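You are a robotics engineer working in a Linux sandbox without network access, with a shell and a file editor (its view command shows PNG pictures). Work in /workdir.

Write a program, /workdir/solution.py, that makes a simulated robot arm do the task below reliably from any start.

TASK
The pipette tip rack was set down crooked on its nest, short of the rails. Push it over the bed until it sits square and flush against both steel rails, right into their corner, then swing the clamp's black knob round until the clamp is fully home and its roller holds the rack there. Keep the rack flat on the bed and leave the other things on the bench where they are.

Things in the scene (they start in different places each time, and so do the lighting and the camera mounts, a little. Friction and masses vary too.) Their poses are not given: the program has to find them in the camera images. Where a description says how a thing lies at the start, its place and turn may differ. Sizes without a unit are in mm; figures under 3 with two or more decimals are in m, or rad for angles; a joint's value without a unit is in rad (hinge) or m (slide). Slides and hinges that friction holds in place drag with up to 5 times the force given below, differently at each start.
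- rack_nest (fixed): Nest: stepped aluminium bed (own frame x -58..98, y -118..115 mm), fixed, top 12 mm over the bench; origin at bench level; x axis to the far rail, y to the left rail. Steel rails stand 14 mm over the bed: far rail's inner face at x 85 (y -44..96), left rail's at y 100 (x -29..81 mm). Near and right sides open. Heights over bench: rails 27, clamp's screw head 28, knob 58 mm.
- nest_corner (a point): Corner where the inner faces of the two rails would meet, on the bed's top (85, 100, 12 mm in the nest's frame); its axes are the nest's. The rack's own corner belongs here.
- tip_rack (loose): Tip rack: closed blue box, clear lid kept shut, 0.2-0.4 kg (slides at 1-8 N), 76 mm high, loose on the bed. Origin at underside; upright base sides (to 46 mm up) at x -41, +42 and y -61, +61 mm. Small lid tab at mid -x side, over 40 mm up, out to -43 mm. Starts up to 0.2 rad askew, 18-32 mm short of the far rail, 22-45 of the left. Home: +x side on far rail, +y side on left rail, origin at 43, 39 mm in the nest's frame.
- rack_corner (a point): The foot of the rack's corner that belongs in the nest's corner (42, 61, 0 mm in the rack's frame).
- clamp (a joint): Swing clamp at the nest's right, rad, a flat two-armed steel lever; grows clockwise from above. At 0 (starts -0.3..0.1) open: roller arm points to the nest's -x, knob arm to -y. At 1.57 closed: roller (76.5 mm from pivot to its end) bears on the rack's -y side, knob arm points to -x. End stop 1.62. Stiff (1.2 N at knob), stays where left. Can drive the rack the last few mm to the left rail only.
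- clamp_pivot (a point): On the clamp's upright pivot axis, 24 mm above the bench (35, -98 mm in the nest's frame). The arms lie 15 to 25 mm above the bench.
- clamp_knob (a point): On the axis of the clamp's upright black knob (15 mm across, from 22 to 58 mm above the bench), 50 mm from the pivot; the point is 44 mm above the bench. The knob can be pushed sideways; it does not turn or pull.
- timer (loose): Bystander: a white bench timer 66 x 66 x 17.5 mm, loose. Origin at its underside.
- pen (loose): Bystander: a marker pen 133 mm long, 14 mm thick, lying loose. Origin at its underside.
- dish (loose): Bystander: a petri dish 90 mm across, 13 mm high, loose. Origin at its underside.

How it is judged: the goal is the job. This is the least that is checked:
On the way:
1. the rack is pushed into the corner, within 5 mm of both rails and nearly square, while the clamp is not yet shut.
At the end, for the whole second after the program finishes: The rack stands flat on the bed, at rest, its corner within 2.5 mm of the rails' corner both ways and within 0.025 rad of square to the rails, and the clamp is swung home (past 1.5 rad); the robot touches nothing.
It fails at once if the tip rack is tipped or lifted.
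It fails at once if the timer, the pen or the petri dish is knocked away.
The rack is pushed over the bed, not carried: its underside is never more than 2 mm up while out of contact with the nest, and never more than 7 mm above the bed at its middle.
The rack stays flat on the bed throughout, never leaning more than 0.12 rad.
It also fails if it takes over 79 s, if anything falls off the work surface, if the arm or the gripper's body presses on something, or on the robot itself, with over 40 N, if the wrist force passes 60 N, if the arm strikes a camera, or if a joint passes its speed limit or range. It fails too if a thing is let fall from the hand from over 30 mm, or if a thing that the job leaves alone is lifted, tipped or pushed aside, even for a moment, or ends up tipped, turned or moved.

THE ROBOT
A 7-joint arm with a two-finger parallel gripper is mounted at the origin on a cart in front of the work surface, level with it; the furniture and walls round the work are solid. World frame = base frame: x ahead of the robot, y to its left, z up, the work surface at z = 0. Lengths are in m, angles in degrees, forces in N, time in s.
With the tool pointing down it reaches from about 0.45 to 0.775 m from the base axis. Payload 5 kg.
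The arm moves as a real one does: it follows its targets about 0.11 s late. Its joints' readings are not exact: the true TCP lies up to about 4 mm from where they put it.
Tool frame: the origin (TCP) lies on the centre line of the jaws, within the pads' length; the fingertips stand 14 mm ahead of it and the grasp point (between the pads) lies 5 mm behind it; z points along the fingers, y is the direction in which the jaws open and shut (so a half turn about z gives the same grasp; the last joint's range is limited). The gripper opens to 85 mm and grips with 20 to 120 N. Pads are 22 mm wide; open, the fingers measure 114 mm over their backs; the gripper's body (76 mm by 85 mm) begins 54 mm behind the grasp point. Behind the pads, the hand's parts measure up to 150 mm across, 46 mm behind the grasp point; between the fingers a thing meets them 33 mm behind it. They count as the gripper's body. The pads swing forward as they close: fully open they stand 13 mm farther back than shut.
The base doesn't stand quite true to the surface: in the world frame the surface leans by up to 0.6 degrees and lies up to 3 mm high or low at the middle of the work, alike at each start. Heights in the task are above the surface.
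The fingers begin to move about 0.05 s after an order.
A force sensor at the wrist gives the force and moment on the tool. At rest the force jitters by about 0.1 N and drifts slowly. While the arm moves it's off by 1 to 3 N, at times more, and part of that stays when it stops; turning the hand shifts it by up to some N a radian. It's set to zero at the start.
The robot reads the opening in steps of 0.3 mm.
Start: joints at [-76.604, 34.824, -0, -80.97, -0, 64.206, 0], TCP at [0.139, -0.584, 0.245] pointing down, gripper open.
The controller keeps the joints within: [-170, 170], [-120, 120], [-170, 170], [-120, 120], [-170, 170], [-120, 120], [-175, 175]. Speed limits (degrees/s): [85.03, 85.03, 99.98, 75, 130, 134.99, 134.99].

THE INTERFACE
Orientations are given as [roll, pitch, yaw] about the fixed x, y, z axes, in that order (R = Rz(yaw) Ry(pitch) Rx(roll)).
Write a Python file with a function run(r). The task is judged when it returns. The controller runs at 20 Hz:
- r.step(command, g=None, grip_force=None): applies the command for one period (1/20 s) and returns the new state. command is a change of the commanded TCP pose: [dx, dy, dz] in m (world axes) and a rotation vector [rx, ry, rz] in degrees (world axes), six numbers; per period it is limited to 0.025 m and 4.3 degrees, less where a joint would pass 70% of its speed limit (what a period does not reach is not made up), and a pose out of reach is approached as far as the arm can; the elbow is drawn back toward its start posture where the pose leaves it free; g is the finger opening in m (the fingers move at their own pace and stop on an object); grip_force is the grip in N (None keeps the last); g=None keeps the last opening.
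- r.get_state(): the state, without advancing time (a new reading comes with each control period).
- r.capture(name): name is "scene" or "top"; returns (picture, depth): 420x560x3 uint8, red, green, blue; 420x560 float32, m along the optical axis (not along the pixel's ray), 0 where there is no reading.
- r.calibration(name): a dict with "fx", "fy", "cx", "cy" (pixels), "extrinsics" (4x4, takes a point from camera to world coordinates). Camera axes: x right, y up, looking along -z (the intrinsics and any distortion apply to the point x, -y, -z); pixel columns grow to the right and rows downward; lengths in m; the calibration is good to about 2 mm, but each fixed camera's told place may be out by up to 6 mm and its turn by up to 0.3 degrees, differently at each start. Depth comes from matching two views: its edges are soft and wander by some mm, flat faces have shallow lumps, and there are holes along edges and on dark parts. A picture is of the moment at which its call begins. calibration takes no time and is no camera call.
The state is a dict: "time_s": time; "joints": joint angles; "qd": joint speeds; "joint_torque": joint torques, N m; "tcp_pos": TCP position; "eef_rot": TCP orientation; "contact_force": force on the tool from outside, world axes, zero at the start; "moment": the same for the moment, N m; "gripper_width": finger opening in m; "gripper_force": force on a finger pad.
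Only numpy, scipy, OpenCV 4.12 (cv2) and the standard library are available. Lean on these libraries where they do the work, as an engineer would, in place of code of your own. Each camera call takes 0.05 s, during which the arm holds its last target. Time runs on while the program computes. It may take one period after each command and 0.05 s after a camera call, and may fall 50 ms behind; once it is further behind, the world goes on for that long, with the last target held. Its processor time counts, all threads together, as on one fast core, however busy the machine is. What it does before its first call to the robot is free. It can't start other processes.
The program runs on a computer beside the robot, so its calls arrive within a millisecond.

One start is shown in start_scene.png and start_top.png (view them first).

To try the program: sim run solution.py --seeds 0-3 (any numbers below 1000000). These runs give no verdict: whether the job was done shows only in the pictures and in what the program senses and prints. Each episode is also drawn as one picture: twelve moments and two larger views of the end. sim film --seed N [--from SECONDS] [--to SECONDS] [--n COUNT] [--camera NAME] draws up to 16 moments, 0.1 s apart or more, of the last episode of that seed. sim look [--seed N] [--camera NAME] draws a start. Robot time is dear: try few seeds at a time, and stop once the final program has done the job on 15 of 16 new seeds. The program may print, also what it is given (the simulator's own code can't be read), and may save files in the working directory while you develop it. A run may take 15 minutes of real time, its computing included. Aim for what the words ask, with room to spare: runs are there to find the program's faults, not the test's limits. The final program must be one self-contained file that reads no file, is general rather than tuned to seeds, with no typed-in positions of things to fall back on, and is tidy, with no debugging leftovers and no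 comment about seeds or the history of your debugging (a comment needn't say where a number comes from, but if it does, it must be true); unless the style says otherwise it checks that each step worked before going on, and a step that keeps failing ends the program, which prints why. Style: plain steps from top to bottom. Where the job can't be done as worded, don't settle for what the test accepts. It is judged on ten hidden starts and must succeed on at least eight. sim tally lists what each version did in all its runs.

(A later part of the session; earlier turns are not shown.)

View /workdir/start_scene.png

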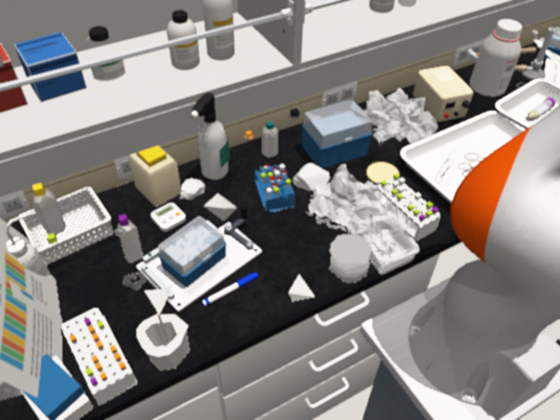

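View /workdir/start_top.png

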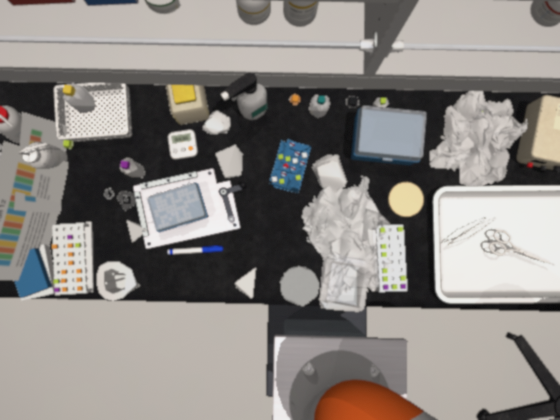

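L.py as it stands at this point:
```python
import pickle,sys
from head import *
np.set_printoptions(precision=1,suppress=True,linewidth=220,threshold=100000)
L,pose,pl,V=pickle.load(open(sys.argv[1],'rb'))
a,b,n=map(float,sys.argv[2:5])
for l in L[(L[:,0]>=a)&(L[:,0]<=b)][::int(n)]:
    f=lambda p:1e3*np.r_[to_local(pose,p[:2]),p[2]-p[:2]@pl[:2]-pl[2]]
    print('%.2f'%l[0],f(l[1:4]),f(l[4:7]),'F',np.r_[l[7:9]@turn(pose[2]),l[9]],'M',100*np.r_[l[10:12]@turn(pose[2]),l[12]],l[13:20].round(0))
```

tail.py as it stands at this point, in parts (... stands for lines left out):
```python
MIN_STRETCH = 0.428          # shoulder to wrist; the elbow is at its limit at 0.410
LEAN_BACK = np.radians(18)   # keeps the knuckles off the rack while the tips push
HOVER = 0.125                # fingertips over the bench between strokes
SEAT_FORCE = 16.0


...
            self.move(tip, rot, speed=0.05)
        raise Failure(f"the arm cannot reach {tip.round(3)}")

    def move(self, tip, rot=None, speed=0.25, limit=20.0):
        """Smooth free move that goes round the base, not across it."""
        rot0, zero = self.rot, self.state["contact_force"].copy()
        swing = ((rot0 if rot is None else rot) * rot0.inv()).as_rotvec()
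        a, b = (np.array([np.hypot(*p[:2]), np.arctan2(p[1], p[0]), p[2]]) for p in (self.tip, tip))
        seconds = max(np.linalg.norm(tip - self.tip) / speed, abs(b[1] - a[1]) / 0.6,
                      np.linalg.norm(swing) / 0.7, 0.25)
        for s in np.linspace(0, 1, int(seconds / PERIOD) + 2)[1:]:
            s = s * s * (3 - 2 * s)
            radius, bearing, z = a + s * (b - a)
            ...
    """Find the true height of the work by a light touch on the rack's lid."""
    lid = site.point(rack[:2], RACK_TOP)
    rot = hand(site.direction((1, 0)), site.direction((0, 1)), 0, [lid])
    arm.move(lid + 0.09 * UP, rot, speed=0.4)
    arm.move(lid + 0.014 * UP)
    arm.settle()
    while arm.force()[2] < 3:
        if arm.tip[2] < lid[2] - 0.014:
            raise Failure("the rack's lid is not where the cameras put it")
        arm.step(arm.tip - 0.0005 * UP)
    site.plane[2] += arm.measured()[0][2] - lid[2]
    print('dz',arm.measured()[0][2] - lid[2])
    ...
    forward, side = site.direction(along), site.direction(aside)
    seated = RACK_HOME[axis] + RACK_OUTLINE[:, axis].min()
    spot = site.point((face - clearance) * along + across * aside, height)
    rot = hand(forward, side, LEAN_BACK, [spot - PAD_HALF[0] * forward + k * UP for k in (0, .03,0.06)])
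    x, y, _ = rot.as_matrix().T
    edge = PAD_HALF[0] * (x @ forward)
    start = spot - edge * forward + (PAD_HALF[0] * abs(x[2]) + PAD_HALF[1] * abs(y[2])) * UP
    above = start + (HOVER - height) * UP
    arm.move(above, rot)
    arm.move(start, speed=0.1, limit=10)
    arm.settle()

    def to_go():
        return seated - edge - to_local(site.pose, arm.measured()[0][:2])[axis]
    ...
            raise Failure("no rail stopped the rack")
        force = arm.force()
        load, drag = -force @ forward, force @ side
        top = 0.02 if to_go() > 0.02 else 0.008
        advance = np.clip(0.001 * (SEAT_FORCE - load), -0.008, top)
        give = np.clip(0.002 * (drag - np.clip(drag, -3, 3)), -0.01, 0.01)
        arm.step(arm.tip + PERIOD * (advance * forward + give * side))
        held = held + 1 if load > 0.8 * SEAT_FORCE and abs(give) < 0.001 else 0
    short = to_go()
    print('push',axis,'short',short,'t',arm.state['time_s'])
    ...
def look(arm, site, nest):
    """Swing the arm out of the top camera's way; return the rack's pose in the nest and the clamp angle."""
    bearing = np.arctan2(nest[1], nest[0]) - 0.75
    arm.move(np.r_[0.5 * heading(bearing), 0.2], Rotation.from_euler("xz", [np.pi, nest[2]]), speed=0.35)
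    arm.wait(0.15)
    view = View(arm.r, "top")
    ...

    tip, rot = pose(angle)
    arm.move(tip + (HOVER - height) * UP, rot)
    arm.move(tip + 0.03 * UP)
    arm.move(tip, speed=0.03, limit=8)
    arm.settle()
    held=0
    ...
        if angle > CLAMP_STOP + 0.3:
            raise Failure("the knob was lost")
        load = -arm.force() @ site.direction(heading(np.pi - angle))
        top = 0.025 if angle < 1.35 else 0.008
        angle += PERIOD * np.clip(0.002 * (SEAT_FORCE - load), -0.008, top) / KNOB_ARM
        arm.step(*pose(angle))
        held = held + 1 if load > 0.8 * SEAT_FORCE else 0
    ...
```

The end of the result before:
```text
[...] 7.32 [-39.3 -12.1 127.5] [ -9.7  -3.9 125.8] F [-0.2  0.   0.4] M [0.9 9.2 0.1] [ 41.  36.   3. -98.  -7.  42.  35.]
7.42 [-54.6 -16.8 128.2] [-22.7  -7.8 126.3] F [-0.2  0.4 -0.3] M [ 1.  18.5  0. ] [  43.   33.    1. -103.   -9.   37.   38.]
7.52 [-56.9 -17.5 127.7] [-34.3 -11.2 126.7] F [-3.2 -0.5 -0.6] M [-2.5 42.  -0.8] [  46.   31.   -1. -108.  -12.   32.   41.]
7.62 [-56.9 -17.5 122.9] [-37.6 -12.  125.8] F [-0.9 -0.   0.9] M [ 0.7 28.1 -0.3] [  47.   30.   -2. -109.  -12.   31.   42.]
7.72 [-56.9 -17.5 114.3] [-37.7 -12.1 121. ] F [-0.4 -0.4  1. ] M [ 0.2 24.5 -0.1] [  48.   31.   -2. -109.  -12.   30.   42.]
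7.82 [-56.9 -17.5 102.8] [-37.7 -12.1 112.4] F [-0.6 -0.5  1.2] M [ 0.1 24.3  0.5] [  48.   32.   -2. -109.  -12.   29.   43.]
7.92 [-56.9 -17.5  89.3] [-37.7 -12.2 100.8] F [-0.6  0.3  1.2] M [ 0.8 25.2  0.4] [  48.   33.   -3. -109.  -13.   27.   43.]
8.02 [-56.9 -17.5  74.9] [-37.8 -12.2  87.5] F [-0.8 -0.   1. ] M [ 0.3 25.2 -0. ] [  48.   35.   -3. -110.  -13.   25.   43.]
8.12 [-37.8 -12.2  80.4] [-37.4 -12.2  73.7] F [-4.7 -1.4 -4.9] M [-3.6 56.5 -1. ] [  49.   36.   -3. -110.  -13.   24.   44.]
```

```bash
cd /workdir; python3 - <<'E'
s=open('tail.py').read()
s=s.replace('''        seconds = max(np.linalg.norm(tip - self.tip) / speed, abs(b[1] - a[1]) / 0.6,
                      np.linalg.norm(swing) / 0.7, 0.25)
''','''        path = np.linalg.norm((b - a) * [1, max(a[0], b[0]), 1])
        wrists = [t - WRIST_TO_TIP * q.apply(UP) - SHOULDER for t, q in ((self.tip, rot0), (tip, rot))]
        stretch = np.ptp(np.linalg.norm(wrists, axis=1))
        seconds = max(path / speed, stretch / 0.14, np.linalg.norm(swing) / 0.8, 0.3)
''')
s=s.replace('''        swing = ((rot0 if rot is None else rot) * rot0.inv()).as_rotvec()
''','''        rot = rot0 if rot is None else rot
        swing = (rot * rot0.inv()).as_rotvec()
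''')
s=s.replace("speed=0.25, limit=20.0","speed=0.3, limit=20.0")
s=s.replace('''rot, speed=0.4)
    arm.move(lid + 0.014 * UP)
''','''rot)
    arm.settle()
    arm.move(lid + 0.012 * UP, speed=0.12)
''').replace('arm.tip - 0.0005 * UP','arm.tip - 0.0003 * UP').replace('[2] < 3:','[2] < 2:')
s=s.replace('''    arm.move(above, rot)
''','''    arm.move(above, rot)
    arm.settle()
''').replace('''    arm.move(tip + 0.03 * UP)
''','''    arm.settle()
    arm.move(tip + 0.03 * UP, speed=0.12)
''').replace(", speed=0.35","")
s=s.replace('(0, .03,0.06)','(0, 0.05, 0.1)')
s=s.replace('top = 0.02 if to_go() > 0.02 else 0.008','top = 0.012 if to_go() > 0.015 else 0.005').replace('0.001 * (SEAT_FORCE - load), -0.008','0.0004 * (SEAT_FORCE - load), -0.005').replace('0.002 * (drag','0.0005 * (drag').replace('abs(give) < 0.001','abs(give) < 0.0005')
s=s.replace('1.35 else 0.008','1.35 else 0.005').replace('0.002 * (SEAT_FORCE - load), -0.008','(0.002 if angle<1.35 else 0.0004) * (SEAT_FORCE - load), -0.005')
s=s.replace("SEAT_FORCE = 16.0","SEAT_FORCE = 14.0")
open('tail.py','w').write(s)
E
cat head.py tail.py dbg.py > dev.py; sim run dev.py --seeds 3
```

```text
seed 3: ran (64.38 s, 0.23 s of it while the program computed)
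  peaks (forces smoothed over 0.04 s; joint_speed as a share of its limit): {'wrist_N': 17.17, 'joint_speed': 0.68}
  printed:
    [0.42680975 0.37328555 0.23986639] [ 0.01148167  0.00183197 -0.13374359] -0.01875332858854441
    lean 0.0
    dz 0.0006330153197222355
    lean 0.0
    push 0 short -0.00222667263923207 t 21.5667
    lean 0.0
    push 1 short -0.0019558191569300984 t 37.3167
    lean 0.0
    push 0 short -0.00043987265572087604 t 44.6667
    (array([0.04191751, 0.03653197, 0.00110583]), np.float64(-0.019077100216078433))
    lean 0.0
    clamp 1.614758826287817 60.4667
    (array([0.04194026, 0.03656126, 0.00149709]), np.float64(1.5958929700916198))
    /workdir/data/log_429_378.pkl
seed 3 drawn, picture: /workdir/pics/film_26_3.png
1 run
```

View /workdir/pics/film_26_3.png

```bash
cd /workdir; python3 L.py data/log_429_378.pkl 7 64 5 | cut -c1-135
```

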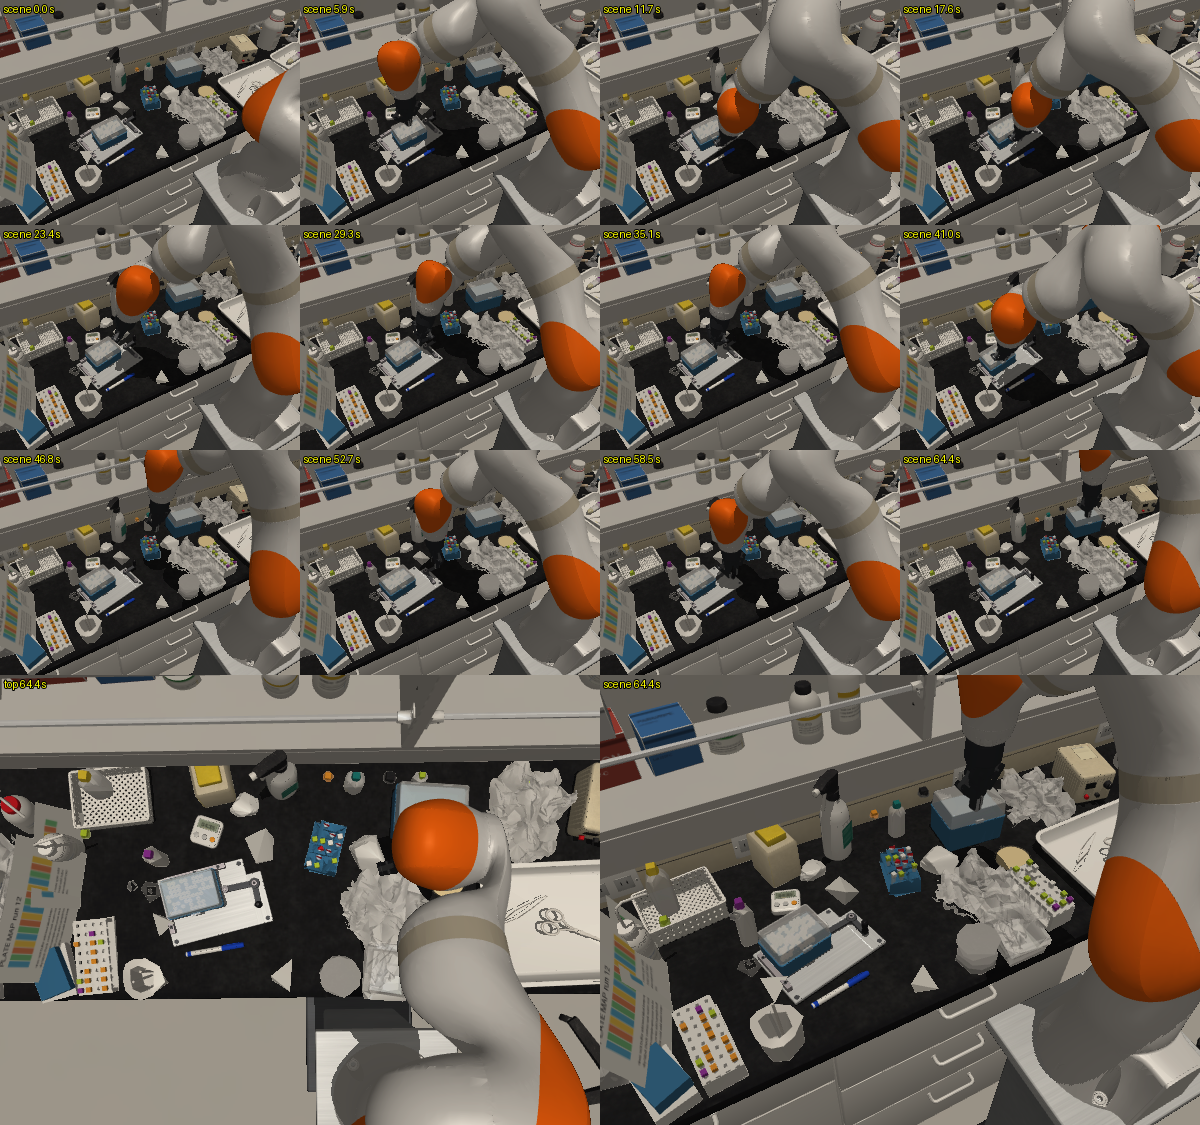

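```text
7.02 [ 9.3 -0.1 93.4] [ 9.2 -0.2 93.9] F [-0.  -0.1  0.3] M [ 0.1  0.5 -0.4] [ 37.  43.   6. -90.  -5.  48.  31.]
7.27 [ 9.3 -0.1 91.9] [ 9.2 -0.2 92.5] F [-0.  -0.1  0.1] M [ 0.8 -0.1  0.3] [ 37.  43.   6. -90.  -5.  47.  31.]
7.52 [ 9.3 -0.1 90.4] [ 9.2 -0.2 90.9] F [ 0.1 -0.1 -0.1] M [-0.1  0.2 -0.3] [ 37.  44.   5. -90.  -5.  47.  31.]
7.77 [ 9.3 -0.1 88.9] [ 9.2 -0.1 89.5] F [-0.1 -0.1  0.2] M [ 0.2 -0.1  0.5] [ 38.  44.   5. -90.  -4.  47.  30.]
8.02 [ 9.3 -0.1 87.4] [ 9.2 -0.1 88. ] F [-1.8 -0.7  9.4] M [-15.6  41.5   0.2] [ 38.  44.   4. -90.  -4.  47.  30.]
8.27 [  9.3  -0.1 122.2] [  9.1  -0.2 106.9] F [-0.8  0.6  1. ] M [ 0.2 -0.3  0.4] [ 38.  42.   4. -89.  -3.  49.  30.]
8.52 [  3.2  -1.7 125.3] [  7.3  -0.7 125. ] F [ 1.5 -0.2  0.4] M [ 1.5 -3.  -0. ] [ 39.  40.   4. -90.  -3.  50.  30.]
8.77 [-15.9  -6.8 126.2] [ -7.5  -4.6 125.8] F [0.1 0.8 0.1] M [ 0.9  6.5 -0.2] [ 41.  37.   2. -96.  -5.  44.  32.]
9.02 [-38.8 -13.3 127.4] [-29.9 -10.8 126.9] F [ 0.5 -0.2 -0.3] M [ 0.1 19.7  0.2] [  46.   32.   -1. -105.   -8.   35.   37.]
9.27 [-55.7 -18.4 128.2] [-50.2 -16.8 127.9] F [-1.   0.2 -0.1] M [-0.3 33.  -0.3] [  52.   29.   -6. -113.  -12.   27.   44.]
9.52 [-59.2 -19.4 128.4] [-59.  -19.3 128.4] F [-0.5 -0.2  0.1] M [-0.  36.6  0.2] [  56.   27.   -9. -116.  -15.   23.   48.]
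9.77 [-59.2 -19.4 127.7] [-59.2 -19.4 128.3] F [ 0.1 -0.   0.3] M [ 0.1 33.6 -0.6] [  56.   27.   -9. -116.  -15.   23.   48.]
10.02 [-59.2 -19.4 108.8] [-59.1 -19.4 118.3] F [-0.2  0.4  0.2] M [ 0.6 32.8 -0. ] [  56.   29.  -10. -116.  -15.   22.   48.]
10.27 [-59.2 -19.4  74.9] [-59.1 -19.4  88.8] F [ 0.3 -0.8  0.6] M [ 0.1 34.6 -0.2] [  57.   32.  -10. -116.  -15.   18.   49.]
10.52 [-59.2 -19.4  40.9] [-59.1 -19.4  53.4] F [-0.6  0.4 -0.2] M [-0.4 35.4  0.8] [  58.   37.  -11. -116.  -15.   13.   50.]
10.77 [-59.2 -19.4  22. ] [-59.3 -19.5  27.1] F [-0.2  0.1 -1.5] M [ 0.3 35.4  0.1] [  59.   41.  -12. -116.  -15.   10.   51.]
11.02 [-59.2 -19.4  21.4] [-59.2 -19.5  21.4] F [-0.1  0.  -0. ] M [ 0.5 34.5 -0.5] [  59.   42.  -12. -116.  -15.    9.   51.]
11.27 [-58.3 -19.4  21.4] [-58.9 -19.5  21.3] F [-0.3  0.1 -0.1] M [-0.3 34.3  0.1] [  59.   42.  -12. -116.  -15.    9.   51.]
11.52 [-57.  -19.4  21.4] [-57.6 -19.5  21.3] F [-0.1  0.1 -0.2] M [ 0.2 34.4  0.1] [  59.   42.  -12. -116.  -14.    9.   51.]
11.77 [-55.6 -19.4  21.4] [-56.2 -19.4  21.3] F [-0.3 -0.1 -0.2] M [ 0.6 34.5 -0.2] [  58.   42.  -12. -115.  -14.    9.   50.]
12.02 [-54.2 -19.4  21.4] [-54.7 -19.5  21.3] F [-0.1 -0.  -0.2] M [ 0.4 34.8  0.9] [  58.   42.  -12. -115.  -14.    9.   50.]
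12.27 [-52.8 -19.4  21.4] [-53.4 -19.5  21.4] F [-0.3  0.1  0.1] M [ 0.3 34.8 -0. ] [  58.   42.  -12. -115.  -14.    9.   50.]
12.52 [-51.4 -19.4  21.4] [-52.  -19.5  21.3] F [-0.1 -0.1 -0.2] M [-0.1 34.5  0.4] [  58.   42.  -12. -115.  -14.    9.   49.]
12.77 [-50.  -19.4  21.4] [-50.6 -19.5  21.4] F [-0.1 -0.1 -0.1] M [ 0.5 35.   0.2] [  58.   42.  -12. -115.  -13.   10.   49.]
13.02 [-48.6 -19.4  21.4] [-49.2 -19.4  21.4] F [-0.1  0.1 -0.1] M [-0.1 34.9  0.1] [  58.   42.  -12. -114.  -13.   10.   49.]
13.27 [-47.3 -19.4  21.4] [-47.8 -19.4  21.4] F [-0.3 -0.  -0.3] M [-0.2 34.6  0.2] [  58.   42.  -12. -114.  -13.   10.   49.]
13.52 [-45.9 -19.4  21.4] [-46.5 -19.5  21.3] F [-0.2 -0.1 -0.2] M [ 0.2 34.6  0.1] [  57.   42.  -12. -114.  -13.   10.   48.]
13.77 [-44.5 -19.4  21.4] [-45.1 -19.5  21.4] F [-0.4 -0.2  0. ] M [ 0.  33.8  0.7] [  57.   42.  -12. -114.  -13.   10.   48.]
14.02 [-43.1 -19.4  21.4] [-43.7 -19.5  21.4] F [-0.2  0.1  0. ] M [ 0.7 35.3  0.4] [  57.   43.  -12. -114.  -13.   10.   48.]
14.27 [-41.8 -19.4  21.4] [-42.4 -19.5  21.3] F [-1.1  0.   0.1] M [-5.2 49.7 -1.8] [  57.   43.  -12. -114.  -12.   10.   47.]
14.52 [-40.5 -19.4  21.4] [-41.2 -19.5  21.3] F [-1.  -0.2  0.1] M [-5.  49.8 -2.4] [  57.   43.  -12. -113.  -12.   10.   47.]
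14.77 [-39.2 -19.4  21.4] [-39.8 -19.5  21.3] F [-1.2 -0.1  0. ] M [-4.4 50.3 -2.6] [  57.   43.  -12. -113.  -12.   10.   47.]
15.02 [-37.9 -19.4  21.4] [-38.6 -19.5  21.3] F [-1.3 -0.3  0. ] M [-4.7 49.8 -1.9] [  57.   43.  -12. -113.  -12.   10.   46.]
15.27 [-36.7 -19.4  21.4] [-37.2 -19.5  21.3] F [-1.2 -0.3  0.2] M [-4.9 49.6 -2.3] [  57.   43.  -12. -113.  -11.   10.   46.]
15.52 [-35.4 -19.4  21.4] [-36.  -19.5  21.3] F [-0.8 -0.3  0.2] M [-5.  49.4 -2.5] [  56.   43.  -12. -113.  -11.   11.   46.]
15.77 [-34.  -19.4  21.4] [-34.7 -19.5  21.3] F [-0.8 -0.3  0.1] M [-5.3 49.2 -2. ] [  56.   43.  -12. -112.  -11.   11.   46.]
16.02 [-32.7 -19.4  21.4] [-33.3 -19.5  21.3] F [-1.  -0.5  0.1] M [-5.4 49.3 -1.9] [  56.   43.  -12. -112.  -11.   11.   46.]
16.27 [-31.4 -19.4  21.4] [-32.  -19.5  21.3] F [-0.9 -0.3  0.5] M [-5.3 49.3 -2.6] [  56.   43.  -12. -112.  -11.   11.   45.]
16.52 [-30.1 -19.4  21.4] [-30.7 -19.5  21.3] F [-1.1 -0.3  0.2] M [-5.2 49.  -2.9] [  56.   43.  -12. -112.  -11.   11.   45.]
16.77 [-28.8 -19.4  21.4] [-29.4 -19.5  21.3] F [-1.  -0.3  0.3] M [-5.  48.8 -2.3] [  56.   43.  -12. -112.  -11.   11.   45.]
17.02 [-27.5 -19.4  21.4] [-28.1 -19.5  21.3] F [-1.  -0.2  0.4] M [-6.  49.3 -2.5] [  56.   43.  -12. -112.  -11.   11.   45.]
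17.27 [-26.2 -19.4  21.4] [-26.9 -19.5  21.4] F [-0.9 -0.3  0.1] M [-5.4 48.4 -2.6] [  55.   43.  -11. -111.  -11.   11.   44.]
17.52 [-24.9 -19.4  21.4] [-25.6 -19.5  21.3] F [-1.  -0.1  0.2] M [-5.4 48.6 -2.3] [  55.   43.  -11. -111.  -11.   11.   44.]
17.77 [-23.7 -19.4  21.4] [-24.3 -19.5  21.3] F [-0.8 -0.2  0.5] M [-5.2 48.3 -2.5] [  55.   44.  -11. -111.  -10.   11.   44.]
18.02 [-22.4 -19.4  21.4] [-23.  -19.5  21.3] F [-1.1 -0.4  0.5] M [-5.3 48.  -2.7] [  55.   44.  -11. -111.  -10.   12.   44.]
18.27 [-21.2 -19.4  21.4] [-21.7 -19.6  21.3] F [-0.8 -0.2  0.5] M [-4.8 48.4 -2.1] [  55.   44.  -11. -111.  -10.   12.   44.]
18.52 [-19.9 -19.4  21.4] [-20.5 -19.5  21.3] F [-0.8 -0.5  0.7] M [-5.3 48.7 -2.6] [  55.   44.  -11. -110.  -10.   12.   43.]
18.77 [-18.7 -19.4  21.4] [-19.2 -19.5  21.4] F [-1.  -0.2  0.5] M [-5.5 48.1 -1.9] [  55.   44.  -11. -110.  -10.   12.   43.]
19.02 [-17.4 -19.4  21.4] [-18.  -19.5  21.3] F [-0.9 -0.1  0.3] M [-4.9 48.8 -1.8] [  55.   44.  -11. -110.  -10.   12.   43.]
19.27 [-16.2 -19.4  21.4] [-16.8 -19.5  21.3] F [-1.1 -0.2  0.5] M [-4.3 49.6 -1.9] [  54.   44.  -11. -110.  -10.   12.   43.]
19.52 [-14.9 -19.4  21.4] [-15.5 -19.5  21.3] F [-0.9 -0.4  0.2] M [-4.2 49.4 -1.8] [  54.   44.  -11. -110.   -9.   12.   42.]
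19.77 [-13.7 -19.4  21.4] [-14.3 -19.5  21.3] F [-0.8 -0.4  0.3] M [-4.2 49.4 -1. ] [  54.   44.  -11. -110.   -9.   12.   42.]
20.02 [-12.4 -19.4  21.4] [-13.  -19.5  21.4] F [-0.9 -0.1  0.3] M [-3.7 49.6 -0.9] [  54.   44.  -11. -109.   -9.   12.   42.]
20.27 [-11.2 -19.4  21.4] [-11.8 -19.5  21.3] F [-1.1 -0.3  0.2] M [-4.7 49.9 -1.4] [  54.   44.  -11. -109.   -9.   12.   42.]
20.52 [ -9.9 -19.4  21.4] [-10.5 -19.5  21.4] F [-1.1 -0.2  0.3] M [-3.8 50.1 -1.5] [  54.   44.  -11. -109.   -9.   12.   42.]
20.77 [ -8.7 -19.4  21.4] [ -9.4 -19.5  21.3] F [-5.4  0.9  2.1] M [ 18.2 118.1   8.4] [  54.   44.  -11. -109.   -9.   13.   41.]
21.02 [ -8.  -19.4  21.4] [ -8.8 -19.4  21.2] F [-9.   2.3  4.6] M [ 43.5 175.3  16.8] [  54.   44.  -11. -109.   -9.   13.   41.]
21.27 [ -7.7 -19.4  21.4] [ -8.4 -19.3  21.2] F [-12.9   2.7   7.7] M [ 53.5 232.4  20.5] [  54.   44.  -11. -109.   -9.   13.   41.]
21.52 [ -7.6 -19.4  21.4] [ -8.4 -19.2  21.2] F [-14.2   3.3   9.1] M [ 66.4 253.2  26. ] [  54.   44.  -11. -109.   -8.   13.   41.]
21.77 [-13.6 -19.4  21.4] [-10.2 -19.4  21.4] F [ 0.7 -0.   0.2] M [-0.7 32.3 -0.8] [  54.   44.  -11. -109.   -8.   12.   41.]
22.02 [-15.6 -19.4  32.5] [-15.7 -19.5  23.9] F [-0.3  0.4 -2.3] M [-0.5 38.4  0.2] [  55.   44.  -12. -110.   -8.   12.   41.]
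22.27 [-15.6 -19.4  80.2] [-15.7 -19.4  59.9] F [-1.   0.6 -0.2] M [ 0.6 35.7  0.6] [  55.   39.  -11. -110.   -8.   16.   40.]
22.52 [-15.6 -19.4 123.2] [-15.5 -19.3 109.4] F [-0.1  0.   1.6] M [ 0.4 32.7 -0. ] [  54.   33.  -11. -110.   -8.   23.   39.]
22.77 [-14.6 -20.4 128.4] [-15.3 -19.5 128.2] F [0.1 0.7 0. ] M [ 2.3 34.9  0.8] [  54.   31.  -11. -110.   -9.   25.   39.]
23.02 [ -9.2 -25.9 128.4] [-11.8 -23.3 128.3] F [ 0.3  0.2 -0.4] M [-1.3 35.   1. ] [  50.   30.   -7. -110.   -9.   24.   32.]
23.27 [ -0.3 -35.1 128.4] [ -4.2 -31.2 128.2] F [-0.4  0.3 -0.2] M [-8.4 33.9  0.6] [  40.   30.    1. -111.   -9.   22.   17.]
23.52 [ 10.3 -46.8 128.4] [  5.9 -42.1 128. ] F [-0.4 -0.4  0. ] M [-17.6  30.4   0.4] [  26.   31.   12. -110.   -8.   23.   -3.]
23.77 [ 21.3 -59.6 128.4] [ 16.9 -54.6 128.1] F [ 0.3 -0.6 -0.2] M [-26.7  23.6   0.8] [  13.   34.   23. -107.   -8.   26.  -25.]
24.02 [ 31.1 -71.8 128.4] [ 27.4 -67.3 128.2] F [ 0.8 -0.2 -0.1] M [-32.5  14.9   0.6] [   4.   38.   31. -103.   -8.   32.  -45.]
24.27 [ 38.6 -81.6 128.4] [ 36.  -78.2 128.3] F [ 0.4 -0.1 -0.2] M [-35.6   6.5   1.3] [ -0.  41.  34. -98.  -9.  39. -60.]
24.52 [ 42.6 -87.  128.4] [ 41.5 -85.5 128.4] F [ 0.  -1.   0.5] M [-36.3   0.6   0.6] [ -2.  43.  35. -95.  -9.  43. -70.]
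24.77 [ 43.  -87.6 128.4] [ 42.9 -87.6 128.4] F [-0.1 -0.7 -0.1] M [-35.4  -0.4   1. ] [ -1.  44.  34. -94.  -7.  44. -74.]
25.02 [ 43.  -87.6 125.5] [ 43.  -87.6 128.1] F [0.  0.2 0.9] M [-34.    0.7   0.8] [  0.  43.  32. -94.  -5.  44. -76.]
25.27 [ 43.  -87.6 100.1] [ 43.1 -87.6 112. ] F [ 0.6 -0.3  0.5] M [-33.6   0.    1.1] [  2.  44.  30. -94.  -4.  42. -77.]
25.52 [ 43.  -87.6  64.6] [ 43.  -87.6  78.4] F [-0.  -0.2  0. ] M [-35.6   0.4   1.4] [  3.  47.  28. -95.  -3.  39. -79.]
25.77 [ 43.  -87.6  39.2] [ 42.9 -87.6  47.2] F [-0.1  0.3 -0.4] M [-36.5   0.7   1.1] [  5.  50.  26. -94.  -3.  36. -80.]
26.02 [ 43.  -87.6  36.4] [ 42.9 -87.6  36.5] F [ 0.1  0.1 -0.3] M [-35.2  -0.    1.3] [  5.  51.  24. -94.  -2.  35. -81.]
26.27 [ 43.  -87.   36.4] [ 43.  -87.6  36.4] F [-0.1 -0.   0. ] M [-35.6  -0.2   1.2] [  6.  51.  24. -94.  -0.  35. -82.]
26.52 [ 43.  -85.6  36.4] [ 43.  -86.2  36.4] F [-0.3 -0.1  0.1] M [-35.4   0.1   1. ] [  7.  51.  23. -94.   1.  35. -83.]
26.77 [ 43.  -84.2  36.4] [ 43.  -84.8  36.4] F [-0.  -0.1 -0. ] M [-35.4   0.2   1. ] [  7.  50.  22. -94.   2.  35. -84.]
27.02 [ 43.  -82.9  36.4] [ 42.9 -83.4  36.4] F [-0.1 -0.2  0. ] M [-35.3   0.4   1.5] [  8.  50.  21. -94.   3.  35. -84.]
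27.27 [ 43.  -81.5  36.4] [ 42.9 -82.   36.4] F [-0.2 -0.1  0. ] M [-35.1  -0.1   0.8] [  9.  50.  21. -94.   4.  35. -85.]
27.52 [ 43.  -80.1  36.4] [ 43.  -80.7  36.4] F [-0.2 -0.1 -0.4] M [-35.8   0.8   1. ] [  9.  50.  20. -94.   5.  35. -85.]
27.77 [ 43.  -78.7  36.4] [ 43.  -79.3  36.4] F [-0.3 -0.4 -0.1] M [-35.7   0.7   1.5] [ 10.  50.  19. -94.   5.  35. -86.]
28.02 [ 43.  -77.4  36.4] [ 43.  -78.   36.4] F [-0.1 -0.3 -0.1] M [-35.7   0.6   0.7] [ 10.  50.  19. -94.   6.  35. -86.]
28.27 [ 43.  -76.   36.4] [ 42.9 -76.5  36.4] F [-0.3 -0.3  0. ] M [-35.4  -0.2   1.1] [ 11.  50.  18. -94.   7.  35. -87.]
28.52 [ 43.  -74.6  36.4] [ 42.9 -75.2  36.4] F [ 0.  0. -0.] M [-35.1   0.4   1.1] [ 11.  50.  18. -94.   7.  35. -87.]
28.77 [ 43.  -73.2  36.4] [ 43.  -73.8  36.4] F [-0.  -0.2  0.2] M [-35.7  -0.3   1. ] [ 12.  50.  17. -94.   8.  35. -87.]
29.02 [ 43.  -71.8  36.4] [ 43.  -72.4  36.4] F [ 0.1 -0.2  0. ] M [-35.6   0.1   0.6] [ 12.  50.  17. -94.   8.  35. -87.]
29.27 [ 43.  -70.5  36.4] [ 42.9 -71.1  36.4] F [-0.1 -0.2  0.2] M [-35.6   0.5   0.9] [ 12.  50.  17. -94.   9.  35. -88.]
29.52 [ 43.  -69.1  36.4] [ 42.9 -69.7  36.4] F [-0.1 -0.2 -0. ] M [-35.   -0.1   1.2] [ 13.  50.  16. -94.   9.  35. -88.]
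29.77 [ 43.  -67.7  36.4] [ 43.  -68.2  36.4] F [ 0.1 -0.1 -0.1] M [-35.1  -0.    0.8] [ 13.  50.  16. -94.  10.  35. -88.]
30.02 [ 43.  -66.3  36.4] [ 43.  -66.9  36.4] F [-0.1 -0.1  0.3] M [-35.3   0.3   1.1] [ 14.  50.  16. -94.  10.  35. -88.]
30.27 [ 43.  -64.9  36.4] [ 42.9 -65.4  36.4] F [-0.2 -0.1  0.1] M [-35.3  -0.1   1.1] [ 14.  50.  16. -94.  10.  35. -88.]
30.52 [ 43.  -63.5  36.4] [ 43.  -64.1  36.4] F [-0.1 -0.2 -0.1] M [-35.    0.3   1. ] [ 14.  50.  15. -94.  11.  35. -88.]
30.77 [ 43.  -62.2  36.4] [ 43.  -62.7  36.4] F [-0.1 -0.3  0.2] M [-34.9  -0.    1.1] [ 14.  50.  15. -94.  11.  35. -88.]
31.02 [ 43.  -60.8  36.4] [ 42.9 -61.4  36.4] F [-0.2 -0.9  0.3] M [-53.1   3.1   1.8] [ 15.  50.  15. -93.  11.  35. -89.]
31.27 [ 43.  -59.5  36.4] [ 43.  -60.1  36.4] F [-0.2 -1.   0.3] M [-51.9   3.3   3.2] [ 15.  50.  15. -93.  11.  35. -89.]
31.52 [ 43.  -58.2  36.4] [ 42.9 -58.8  36.4] F [-0.1 -0.9  0.4] M [-52.2   4.5   3.1] [ 15.  50.  14. -93.  12.  35. -89.]
31.77 [ 43.  -56.9  36.4] [ 42.9 -57.5  36.4] F [-0.3 -1.4  0.6] M [-51.2   4.6   3. ] [ 16.  50.  14. -93.  12.  35. -89.]
32.02 [ 43.  -55.6  36.4] [ 43.  -56.3  36.4] F [-0.3 -1.1  0.6] M [-51.9   4.3   2.7] [ 16.  50.  14. -93.  12.  35. -89.]
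32.27 [ 43.  -54.4  36.4] [ 42.9 -55.   36.4] F [-0.1 -1.2  0.8] M [-51.4   4.4   3.1] [ 16.  50.  14. -93.  12.  35. -89.]
32.52 [ 43.  -53.1  36.4] [ 43.  -53.7  36.4] F [-0.4 -1.3  0.6] M [-51.2   3.8   2.9] [ 16.  50.  14. -93.  12.  35. -89.]
32.77 [ 43.  -51.8  36.4] [ 43.  -52.4  36.4] F [-0.3 -1.1  1. ] M [-50.5   4.4   2.9] [ 16.  50.  14. -93.  12.  35. -89.]
33.02 [ 43.  -50.5  36.4] [ 43.  -51.1  36.4] F [-0.5 -1.2  1.1] M [-50.2   3.6   2.1] [ 17.  50.  14. -93.  13.  35. -89.]
33.27 [ 43.  -49.3  36.4] [ 43.  -49.9  36.4] F [-0.2 -1.2  1. ] M [-50.4   3.3   2.3] [ 17.  50.  14. -93.  13.  35. -89.]
33.52 [ 43.  -48.   36.4] [ 43.  -48.6  36.4] F [-0.2 -1.3  1.3] M [-50.5   2.9   2.3] [ 17.  50.  13. -93.  13.  35. -88.]
33.77 [ 43.  -46.8  36.4] [ 43.  -47.3  36.4] F [-0.1 -1.3  1.1] M [-49.6   3.2   2.6] [ 17.  50.  13. -93.  13.  35. -88.]
34.02 [ 43.  -45.5  36.4] [ 43.  -46.1  36.4] F [-0.2 -1.4  1.2] M [-49.9   2.9   2.8] [ 17.  50.  13. -93.  13.  35. -88.]
34.27 [ 43.  -44.3  36.4] [ 43.  -44.8  36.4] F [ 0.  -1.3  1.1] M [-49.2   2.6   2.2] [ 18.  50.  13. -93.  13.  35. -88.]
34.52 [ 43.  -43.   36.4] [ 43.  -43.6  36.4] F [-0.1 -1.1  1.3] M [-49.6   2.2   2.4] [ 18.  50.  13. -93.  13.  35. -88.]
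34.77 [ 43.  -41.8  36.4] [ 43.  -42.3  36.4] F [-0.2 -1.2  1.1] M [-48.9   1.4   1.4] [ 18.  50.  13. -93.  13.  35. -88.]
35.02 [ 43.  -40.5  36.4] [ 43.  -41.1  36.4] F [-0.  -1.2  1.1] M [-49.6   0.6   1.4] [ 18.  50.  13. -93.  13.  35. -88.]
35.27 [ 43.  -39.3  36.4] [ 43.  -39.9  36.4] F [-0.1 -1.2  1.1] M [-49.5   0.2   1. ] [ 18.  50.  13. -93.  13.  35. -88.]
35.52 [ 43.  -38.   36.4] [ 43.  -38.6  36.4] F [-0.2 -1.1  1.2] M [-48.5   0.3   1.1] [ 18.  50.  13. -93.  13.  35. -88.]
35.77 [ 43.  -36.8  36.4] [ 43.  -37.3  36.4] F [-0.1 -1.4  1.4] M [-48.9  -0.1   1.4] [ 19.  50.  13. -92.  13.  35. -88.]
36.02 [ 43.  -35.5  36.4] [ 43.  -36.1  36.4] F [-0.  -1.3  1.3] M [-49.3   0.3   0.9] [ 19.  50.  13. -92.  13.  35. -88.]
36.27 [ 43.  -34.3  36.4] [ 43.  -34.9  36.4] F [ 0.1 -1.2  1.2] M [-49.3   0.2   1.3] [ 19.  50.  13. -92.  14.  35. -88.]
36.52 [ 43.  -33.   36.4] [ 43.  -33.6  36.4] F [-0.2 -1.3  1.3] M [-48.4   0.2   1.7] [ 19.  50.  13. -92.  14.  35. -88.]
36.77 [ 43.  -31.9  36.4] [ 43.  -32.7  36.4] F [-1.4 -8.1  4.5] M [-162.3   26.4   12.8] [ 19.  50.  13. -92.  14.  35. -87.]
37.02 [ 43.  -31.6  36.4] [ 43.  -32.5  36.3] F [ -2.7 -13.4   7.2] M [-247.1   52.1   22.4] [ 19.  50.  13. -92.  14.  35. -87.]
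37.27 [ 43.  -31.6  36.4] [ 43.  -32.5  36.3] F [ -2.8 -14.    7.6] M [-256.5   56.2   23.2] [ 19.  50.  13. -92.  14.  35. -87.]
37.52 [ 43.  -37.5  36.4] [ 43.  -34.1  36.4] F [0.2 0.4 0.6] M [-32.1   0.3   0.8] [ 19.  50.  13. -92.  14.  35. -88.]
37.77 [ 43.  -39.6  48.8] [ 42.8 -39.6  39.3] F [ 0.  -0.2 -1.8] M [-39.2   1.    0.9] [ 19.  49.  13. -93.  14.  35. -88.]
38.02 [ 43.  -39.6  98. ] [ 43.  -39.6  77.8] F [ 0.8 -0.7  0.4] M [-35.7   0.7   1.5] [ 19.  45.  13. -93.  14.  39. -87.]
38.27 [ 43.  -39.6 128.4] [ 43.2 -39.5 121.7] F [-0.2 -0.   2.6] M [-31.3   0.1   1.4] [ 19.  41.  12. -92.  14.  44. -86.]
38.52 [ 40.6 -35.9 128.4] [ 42.  -38.  128.4] F [ 0.4 -0.4  0.9] M [-36.9  -0.7   0.7] [ 19.  40.  12. -93.  14.  44. -84.]
38.77 [ 34.2 -26.4 128.4] [ 37.1 -30.7 128.3] F [-0.9  0.2  0.6] M [-35.6   4.4   1.2] [ 22.  38.  10. -96.  16.  40. -77.]
39.02 [ 24.8 -13.3 128.4] [ 28.7 -18.7 128.3] F [ 0.  -0.3  0.1] M [-33.4  12.1   0.2] [  27.   36.    6. -100.   18.   34.  -63.]
39.27 [ 13.7   1.4 128.4] [ 18.1  -4.5 128.2] F [ 0.6 -0.1  0. ] M [-27.7  22.    0.3] [  36.   34.   -0. -104.   19.   28.  -45.]
39.52 [  2.2  15.6 128.4] [  6.5  10.  128.1] F [-0.8 -0.   0.1] M [-19.9  28.3   0.7] [  49.   33.  -10. -106.   19.   25.  -23.]
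39.77 [ -8.1  27.6 128.4] [ -4.5  23.2 128.1] F [-0.9  0.8  0.1] M [-10.7  33.6   0.2] [  61.   34.  -20. -106.   17.   25.   -2.]
40.02 [-15.6  35.9 128.4] [-13.2  33.1 128.2] F [-0.9  0.4  0.5] M [-2.8 34.9  0.2] [  70.   36.  -27. -105.   16.   27.   15.]
40.27 [-18.4  39.  128.4] [-18.   38.5 128.3] F [-0.1  1.4  0. ] M [ 1.7 35.5  0.4] [  74.   37.  -30. -104.   15.   29.   25.]
40.52 [-18.4  39.  128.4] [-18.5  39.  128.4] F [-0.1  0.5 -0. ] M [-0.  33.7 -0.3] [  74.   37.  -29. -104.   13.   29.   27.]
40.77 [-18.4  39.  119. ] [-18.4  39.  125.2] F [-0.1  0.5  1.2] M [ 0.8 32.7  0.4] [  72.   37.  -28. -104.   11.   28.   28.]
41.02 [-18.4  39.   89.3] [-18.3  39.  102.2] F [0.5 0.5 0.8] M [ 0.2 33.6  0.2] [  71.   39.  -25. -105.   11.   25.   29.]
41.27 [-18.4  39.   53.5] [-18.4  39.   67.3] F [ 0.7 -0.6  0.4] M [-0.1 34.9 -0.2] [  69.   42.  -23. -105.   11.   21.   30.]
41.52 [-18.4  39.   26.8] [-18.5  38.9  35.5] F [-0.4  0.1 -0.9] M [ 0.2 35.5  0. ] [  67.   46.  -20. -105.   10.   18.   31.]
41.77 [-18.4  39.   21.4] [-18.6  38.9  21.7] F [ 0.2 -0.1 -0.4] M [-0.2 35.5 -0.1] [  66.   47.  -19. -104.    9.   16.   32.]
42.02 [-18.2  39.   21.4] [-18.5  38.9  21.4] F [-0.1  0.   0. ] M [-0.1 34.5 -0. ] [  66.   47.  -19. -104.    8.   16.   33.]
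42.27 [-16.9  39.   21.4] [-17.5  39.   21.4] F [-0.1 -0.1  0.1] M [ 0.2 34.2 -0.1] [  65.   47.  -18. -104.    7.   16.   34.]
42.52 [-15.7  39.   21.4] [-16.2  39.   21.4] F [-0.2 -0.1 -0.1] M [ 0.4 34.2  0.3] [  65.   47.  -18. -104.    6.   16.   35.]
42.77 [-14.4  39.   21.4] [-15.   39.   21.4] F [ 0.1 -0.  -0.1] M [ 0.6 33.9  0.2] [  65.   47.  -18. -104.    5.   17.   36.]
43.02 [-13.2  39.   21.4] [-13.8  38.9  21.4] F [-0.2 -0.  -0.1] M [ 0.  35.   0.2] [  64.   47.  -17. -104.    4.   17.   36.]
43.27 [-11.9  39.   21.4] [-12.5  39.   21.4] F [ 0.1 -0.1  0.1] M [ 0.5 34.2 -0.3] [  64.   47.  -17. -104.    3.   17.   37.]
43.52 [-10.7  39.   21.4] [-11.2  39.   21.4] F [-0.2  0.  -0.2] M [ 0.6 34.5 -0.1] [  63.   47.  -16. -103.    3.   17.   37.]
43.77 [-9.4 39.  21.4] [-10.   38.9  21.4] F [-0.2  0.   0. ] M [ 0.6 34.4 -0.1] [  63.   47.  -16. -103.    2.   17.   38.]
44.02 [-8.2 39.  21.4] [-8.8 38.9 21.3] F [-1.   0.1  0.1] M [ 1.4 50.8  0.8] [  63.   47.  -16. -103.    1.   17.   38.]
44.27 [-7.3 39.  21.4] [-8.2 39.  21.2] F [-11.4   0.4   7.4] M [  7.  208.5   3.2] [  62.   47.  -15. -103.    1.   17.   39.]
44.52 [-7.2 39.  21.4] [-8.  39.  21.2] F [-13.6  -0.2   9.8] M [ -6.1 232.2  -2.6] [  62.   47.  -15. -103.   -0.   17.   39.]
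44.77 [-9.3 39.  21.4] [-8.3 39.  21.2] F [-8.9 -0.3  6.9] M [ -4.9 165.3  -1.5] [  62.   47.  -15. -103.   -1.   17.   40.]
45.02 [-15.2  39.   22.7] [-14.4  39.   21.4] F [-0.7  0.2 -0.6] M [ 0.6 38.3  0.3] [  63.   47.  -15. -104.   -1.   17.   41.]
45.27 [-15.2  39.   59. ] [-15.4  38.9  41.3] F [ 0.7 -0.2 -1.3] M [ 0.  36.8  0.4] [  63.   44.  -15. -104.   -2.   19.   41.]
45.52 [-15.2  39.  109.6] [-15.1  39.1  91. ] F [-0.   0.2  0.6] M [ 0.8 33.2  0.3] [  63.   39.  -16. -104.   -3.   24.   41.]
45.77 [-14.7  37.8 128.5] [-15.1  39.1 126. ] F [-0.2 -0.   1.9] M [ 2.7 32.9  1. ] [  63.   35.  -16. -104.   -4.   28.   41.]
46.02 [ -0.6  -0.3 134.5] [ -7.6  19.4 131.4] F [-0.3  1.9  0.1] M [ 9.8 37.2  3.2] [  59.   34.  -14. -104.   -4.   29.   38.]
46.27 [ 19.2 -79.3 146.4] [ 12.1 -45.4 141.2] F [-1.2  1.6  0.4] M [ 6.1 28.3  1.5] [  48.   31.  -10. -105.   -2.   31.   28.]
46.52 [  27.3 -179.3  161.5] [  26.3 -139.5  155.4] F [-0.6  0.4 -0.9] M [ 2.  17.8  0.4] [  34.   29.   -7. -105.    1.   36.   14.]
46.77 [  16.7 -277.8  176.7] [  22.9 -241.   170.8] F [0.1 0.1 1.3] M [-2.6 10.6  0.3] [  21.   27.   -6. -104.    3.   42.    0.]
47.02 [  -5.4 -354.7  189.2] [   3.9 -327.9  184.7] F [-0.2 -1.1 -0.9] M [-5.7  5.6 -0.3] [  11.   26.   -6. -103.    4.   48.  -10.]
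47.27 [ -23.  -395.8  196.3] [ -17.4 -384.   194.2] F [-0.1 -1.7  1. ] M [-7.9  3.7 -0.3] [   5.   26.   -7. -102.    4.   52.  -17.]
47.52 [ -25.  -399.8  197.1] [ -24.9 -399.7  197. ] F [ 0.1 -0.1 -0.1] M [-1.3  1.3  0.1] [   3.   26.   -6. -102.    3.   53.  -18.]
47.97 [ -20.  -390.3  194. ] [ -22.9 -395.9  195.7] F [-0.1 -1.  -0.1] M [-2.8  2.1 -0.1] [   3.   26.   -5. -101.    3.   53.  -19.]
48.22 [  -7.7 -364.6  185.8] [ -13.  -376.1  189.4] F [-0.3 -0.3  0.6] M [-3.1  1.2 -0.2] [   3.   27.   -3. -101.    2.   52.  -24.]
48.47 [   7.2 -326.6  174.3] [   1.4 -342.6  179.1] F [ 0.2  0.3 -0. ] M [-2.5  0.8  0.2] [   5.   28.    1. -100.   -0.   52.  -31.]
48.72 [  20.7 -281.   161.1] [  15.8 -299.4  166.3] F [-1.   0.4  0.1] M [-1.2  0.6 -0.1] [  7.  31.   5. -99.  -3.  51. -40.]
48.97 [  30.1 -233.4  147.9] [  27.  -251.9  152.9] F [-0.6 -0.5 -1.1] M [-0.1 -0.3 -0.2] [  9.  33.   8. -97.  -6.  50. -50.]
49.22 [  34.8 -190.6  136.3] [  33.4 -206.5  140.6] F [ 0.2 -1.1 -0.2] M [1.5 0.2 0.4] [ 12.  35.  11. -96.  -9.  49. -59.]
49.47 [  35.9 -159.8  128.1] [  35.7 -170.3  130.9] F [-0.1  0.6  0.4] M [2.9 0.2 0.5] [ 14.  37.  13. -95. -10.  49. -66.]
49.72 [  35.9 -148.   125. ] [  35.9 -150.4  125.6] F [-0.4 -0.  -0. ] M [4.  0.5 0.8] [ 16.  38.  13. -94. -11.  49. -70.]
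49.97 [  35.9 -148.   125. ] [  35.9 -148.   125. ] F [-0.1 -0.7 -0.1] M [-1.4  0.9  0.7] [ 17.  38.  12. -94. -10.  49. -71.]
50.22 [  35.9 -148.   104.9] [  36.1 -148.   117.7] F [-0.2 -0.1  1.9] M [-0.8  0.2  0.3] [ 18.  39.  11. -94. -10.  48. -72.]
50.47 [  35.9 -148.    69.6] [  35.9 -148.    80.6] F [-0.6  0.  -0.2] M [-0.8  0.2  1. ] [ 19.  42.  10. -95.  -9.  44. -72.]
50.72 [  35.9 -148.    65.1] [  35.8 -148.    67.1] F [-0.1  0.   0. ] M [-0.6  0.1  0.2] [ 20.  44.   9. -95.  -9.  42. -72.]
50.97 [  35.9 -148.    56.2] [  35.9 -148.    60.1] F [0.1 0.3 0.2] M [-0.7  1.   0.5] [ 20.  44.   8. -95.  -8.  42. -73.]
51.22 [  35.9 -148.    45.8] [  35.9 -148.1   49.8] F [-0.4 -0.1 -0.3] M [-0.6  0.3  1. ] [ 21.  45.   7. -95.  -8.  40. -73.]
51.47 [  35.9 -148.    38.8] [  35.9 -148.1   41. ] F [ 0.3  0.1 -0.4] M [-1.2 -0.   0.9] [ 21.  46.   6. -95.  -7.  39. -73.]
51.72 [  35.9 -148.    38. ] [  35.9 -148.1   38.1] F [-0.   0.2 -0. ] M [-0.9  0.4  0.8] [ 22.  46.   6. -95.  -7.  39. -74.]
51.97 [  33.4 -148.    38. ] [  35.4 -148.1   38. ] F [ 0.4 -0.7  0.2] M [-0.7 -1.9  1.3] [ 22.  46.   5. -95.  -6.  39. -74.]
52.22 [  27.2 -147.4   38. ] [  29.6 -147.7   38. ] F [-0.1 -0.4  0.4] M [-1.4  0.6  1. ] [ 24.  46.   3. -96.  -4.  38. -69.]
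52.47 [  21.9 -146.3   38. ] [  24.2 -146.8   38.1] F [ 4.5 -0.6 -1.8] M [ -9.7 -98.4   1.8] [ 25.  45.   1. -97.  -1.  38. -63.]
52.72 [  17.6 -144.9   38. ] [  19.6 -145.6   38.1] F [ 5.2 -1.7 -1. ] M [-37.6 -96.4   0.5] [ 27.  45.  -0. -98.   0.  37. -59.]
52.97 [  13.6 -143.2   38. ] [  15.6 -144.1   38.1] F [ 4.8 -2.2 -0.2] M [-56.9 -93.2   0.2] [ 28.  45.  -1. -98.   2.  37. -55.]
53.22 [   9.7 -141.1   38. ] [  11.6 -142.3   38.1] F [ 4.6 -3.3  0.2] M [-76.7 -86.   -0.7] [ 29.  44.  -2. -99.   3.  37. -50.]
53.47 [   6.1 -138.8   38. ] [   7.9 -140.1   38.1] F [ 3.6 -4.4  0.8] M [-91.9 -76.7  -1. ] [  30.   44.   -3. -100.    4.   36.  -46.
53.72 [   2.9 -136.3   38. ] [   4.4 -137.7   38.1] F [ 3.  -5.1  1.2] M [-102.   -67.9   -1.1] [  31.   44.   -4. -100.    5.   36.  -
53.97 [  -0.2 -133.5   38. ] [   1.2 -135.    38.1] F [ 3.  -5.   1.8] M [-109.9  -58.9   -1.2] [  32.   44.   -5. -100.    6.   36.  -
54.22 [  -3.2 -130.3   38. ] [  -1.8 -131.9   38.1] F [ 2.3 -4.8  2.2] M [-114.3  -48.9   -1.3] [  33.   44.   -6. -101.    7.   36.  -
54.47 [  -5.8 -126.9   38. ] [  -4.6 -128.6   38.1] F [ 1.6 -4.7  2.6] M [-115.1  -42.4   -1.1] [  34.   44.   -7. -101.    8.   36.  -
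54.72 [  -8.2 -123.2   38. ] [  -7.1 -125.    38.1] F [ 2.2 -4.4  2.7] M [-113.3  -37.3   -0.5] [  35.   43.   -7. -101.    8.   36.  -
54.97 [ -10.3 -119.2   38. ] [  -9.3 -121.1   38.1] F [ 2.  -4.8  3.5] M [-108.6  -35.1   -0.1] [  36.   43.   -8. -102.    9.   36.  -
55.22 [ -12. -115.   38.] [ -11.2 -117.    38.1] F [ 2.  -4.6  3.6] M [-105.   -35.     0.4] [  37.   43.   -8. -102.   10.   36.  -13.
55.47 [ -13.4 -110.5   38. ] [ -12.7 -112.7   38.1] F [ 1.6 -4.1  3.9] M [-102.   -35.8    0.8] [  38.   43.   -9. -102.   11.   36.   
55.72 [ -14.  -108.1   38. ] [ -13.7 -108.8   38.1] F [ 2.1 -4.   4. ] M [-96.1 -39.6   1.9] [  38.   43.   -9. -102.   11.   36.   -3.
55.97 [ -14.2 -107.1   38. ] [ -13.9 -107.8   38.1] F [ 2.5 -3.7  3.7] M [-92.5 -48.    2.5] [  38.   43.   -9. -102.   11.   36.   -1.
56.22 [ -14.3 -106.1   38. ] [ -14.  -106.8   38.1] F [ 2.5 -3.7  3.5] M [-92.3 -51.1   2.4] [  38.   43.   -8. -102.   10.   36.    0.
56.47 [ -14.5 -105.1   38. ] [ -14.1 -105.8   38.2] F [ 2.7 -3.7  3.3] M [-91.9 -53.    2.7] [  38.   43.   -8. -102.   10.   36.    2.
56.72 [ -14.6 -104.1   38. ] [ -14.2 -104.8   38.2] F [ 2.9 -3.6  3.4] M [-90.3 -55.9   4. ] [  38.   43.   -8. -102.    9.   36.    3.
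56.97 [ -14.7 -103.1   38. ] [ -14.4 -103.8   38.2] F [ 2.9 -3.5  3.4] M [-89.6 -57.8   3.8] [  38.   43.   -7. -102.    9.   36.    5.
57.22 [ -14.8 -102.1   38. ] [ -14.5 -102.8   38.1] F [ 2.9 -3.4  3.6] M [-89.4 -60.9   4.3] [  37.   43.   -7. -102.    8.   36.    7.
57.47 [ -14.9 -101.1   38. ] [ -14.6 -101.7   38.1] F [ 3.2 -3.2  3.3] M [-89.6 -62.    3.7] [  37.   43.   -7. -102.    8.   36.    8.
57.72 [ -15.  -100.1   38. ] [ -14.6 -100.8   38.1] F [ 3.4 -3.8  3. ] M [-90.9 -60.8   4.3] [  37.   43.   -7. -101.    8.   36.   10.
57.97 [-15. -99.  38.] [-14.7 -99.7  38.1] F [ 3.4 -3.5  3.1] M [-90. -63.   4.] [  37.   43.   -6. -101.    7.   36.   11.]
58.22 [-15. -98.  38.] [-14.7 -98.7  38.1] F [ 3.1 -3.5  2.9] M [-90.4 -64.8   4.7] [  37.   43.   -6. -101.    7.   36.   13.]
58.47 [-15. -97.  38.] [-14.6 -97.6  38.1] F [ 3.6 -3.5  2.4] M [-90.2 -66.    5. ] [  37.   43.   -6. -101.    7.   36.   14.]
58.72 [-15.  -95.9  38. ] [-14.6 -96.6  38.1] F [ 3.1 -3.7  2.2] M [-91.3 -65.1   5. ] [  37.   43.   -6. -101.    7.   36.   16.]
58.97 [-14.9 -94.9  38. ] [-14.6 -95.6  38.1] F [ 3.3 -3.7  2. ] M [-91.9 -67.1   5.5] [  37.   43.   -6. -101.    6.   36.   17.]
59.22 [-14.8 -93.8  38. ] [-14.6 -94.5  38.1] F [ 3.2 -4.   1.9] M [-93.6 -63.    4.6] [  37.   44.   -5. -101.    6.   36.   19.]
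59.47 [-14.7 -92.8  38. ] [-14.5 -93.5  38.1] F [ 3.5 -3.9  1.6] M [-93.7 -66.6   5.8] [  37.   44.   -5. -101.    6.   36.   20.]
59.72 [-14.6 -91.7  38. ] [-14.4 -92.4  38.1] F [ 3.3 -3.5  1.8] M [-94.7 -64.5   5.6] [  37.   44.   -5. -101.    6.   36.   21.]
59.97 [-14.5 -90.7  38. ] [-14.2 -91.4  38.1] F [ 3.5 -4.   1.6] M [-106.5  -68.2    6.1] [  37.   44.   -5. -101.    6.   36.   23.]
60.22 [-14.4 -90.   38. ] [-14.  -91.1  38.1] F [  5.  -12.5   2.6] M [-273.6  -99.5   11.7] [  37.   44.   -5. -101.    6.   36.   24.
60.47 [-14.3 -89.8  38. ] [-13.9 -90.9  38.1] F [  5.4 -14.5   2.8] M [-316.9 -108.5   12.8] [  37.   44.   -5. -101.    5.   36.   25.
60.72 [-14.8 -94.6  38. ] [-14.6 -92.5  38. ] F [ 0.2  0.8 -0.4] M [1.7 0.8 0.6] [  36.   44.   -3. -101.    4.   36.   23.]
60.97 [-15.  -95.8  47. ] [-15.1 -95.9  40.1] F [ 0.   0.9 -1.3] M [0.1 0.8 0.1] [  35.   43.   -2. -101.    3.   36.   20.]
61.22 [-15.  -95.8  85.8] [-15.  -95.8  69.3] F [-0.4  0.5 -0.7] M [ 0.5 -0.2 -0.1] [  34.   40.   -2. -101.    2.   39.   20.]
61.47 [-15.  -95.8 120.8] [-14.8 -95.9 109.6] F [0.7 0.4 2.3] M [0.5 0.1 0.6] [  34.   36.   -2. -101.    2.   44.   20.]
61.72 [ -11.  -111.3  128.7] [-14.  -99.2 125.7] F [-1.1  3.4 -0.2] M [14.2  4.5 -0.1] [  34.   34.   -2. -101.    2.   45.   20.]
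61.97 [   1.6 -188.3  146.8] [  -2.6 -153.5  138.7] F [ 0.5  1.6 -1.3] M [ 8.8 -0.9  0.2] [  28.   32.   -2. -101.    2.   47.   13.]
62.22 [   0.1 -291.5  170.9] [   3.2 -251.3  161.5] F [ 1.4 -0.3 -0.5] M [ 0.3 -3.4 -0.1] [  18.   30.   -3. -101.    2.   49.    1.]
62.47 [ -16.9 -374.7  190.8] [  -9.4 -346.6  184. ] F [ 0.7 -0.2  0.9] M [-8.8 -0.5  0.5] [   7.   27.   -4. -101.    2.   52.  -11.]
62.72 [ -25.  -399.8  197.1] [ -23.8 -396.8  196.3] F [-0.1 -1.4 -0. ] M [-12.5   4.6   0.1] [   2.   26.   -4. -102.    2.   53.  -17.
```

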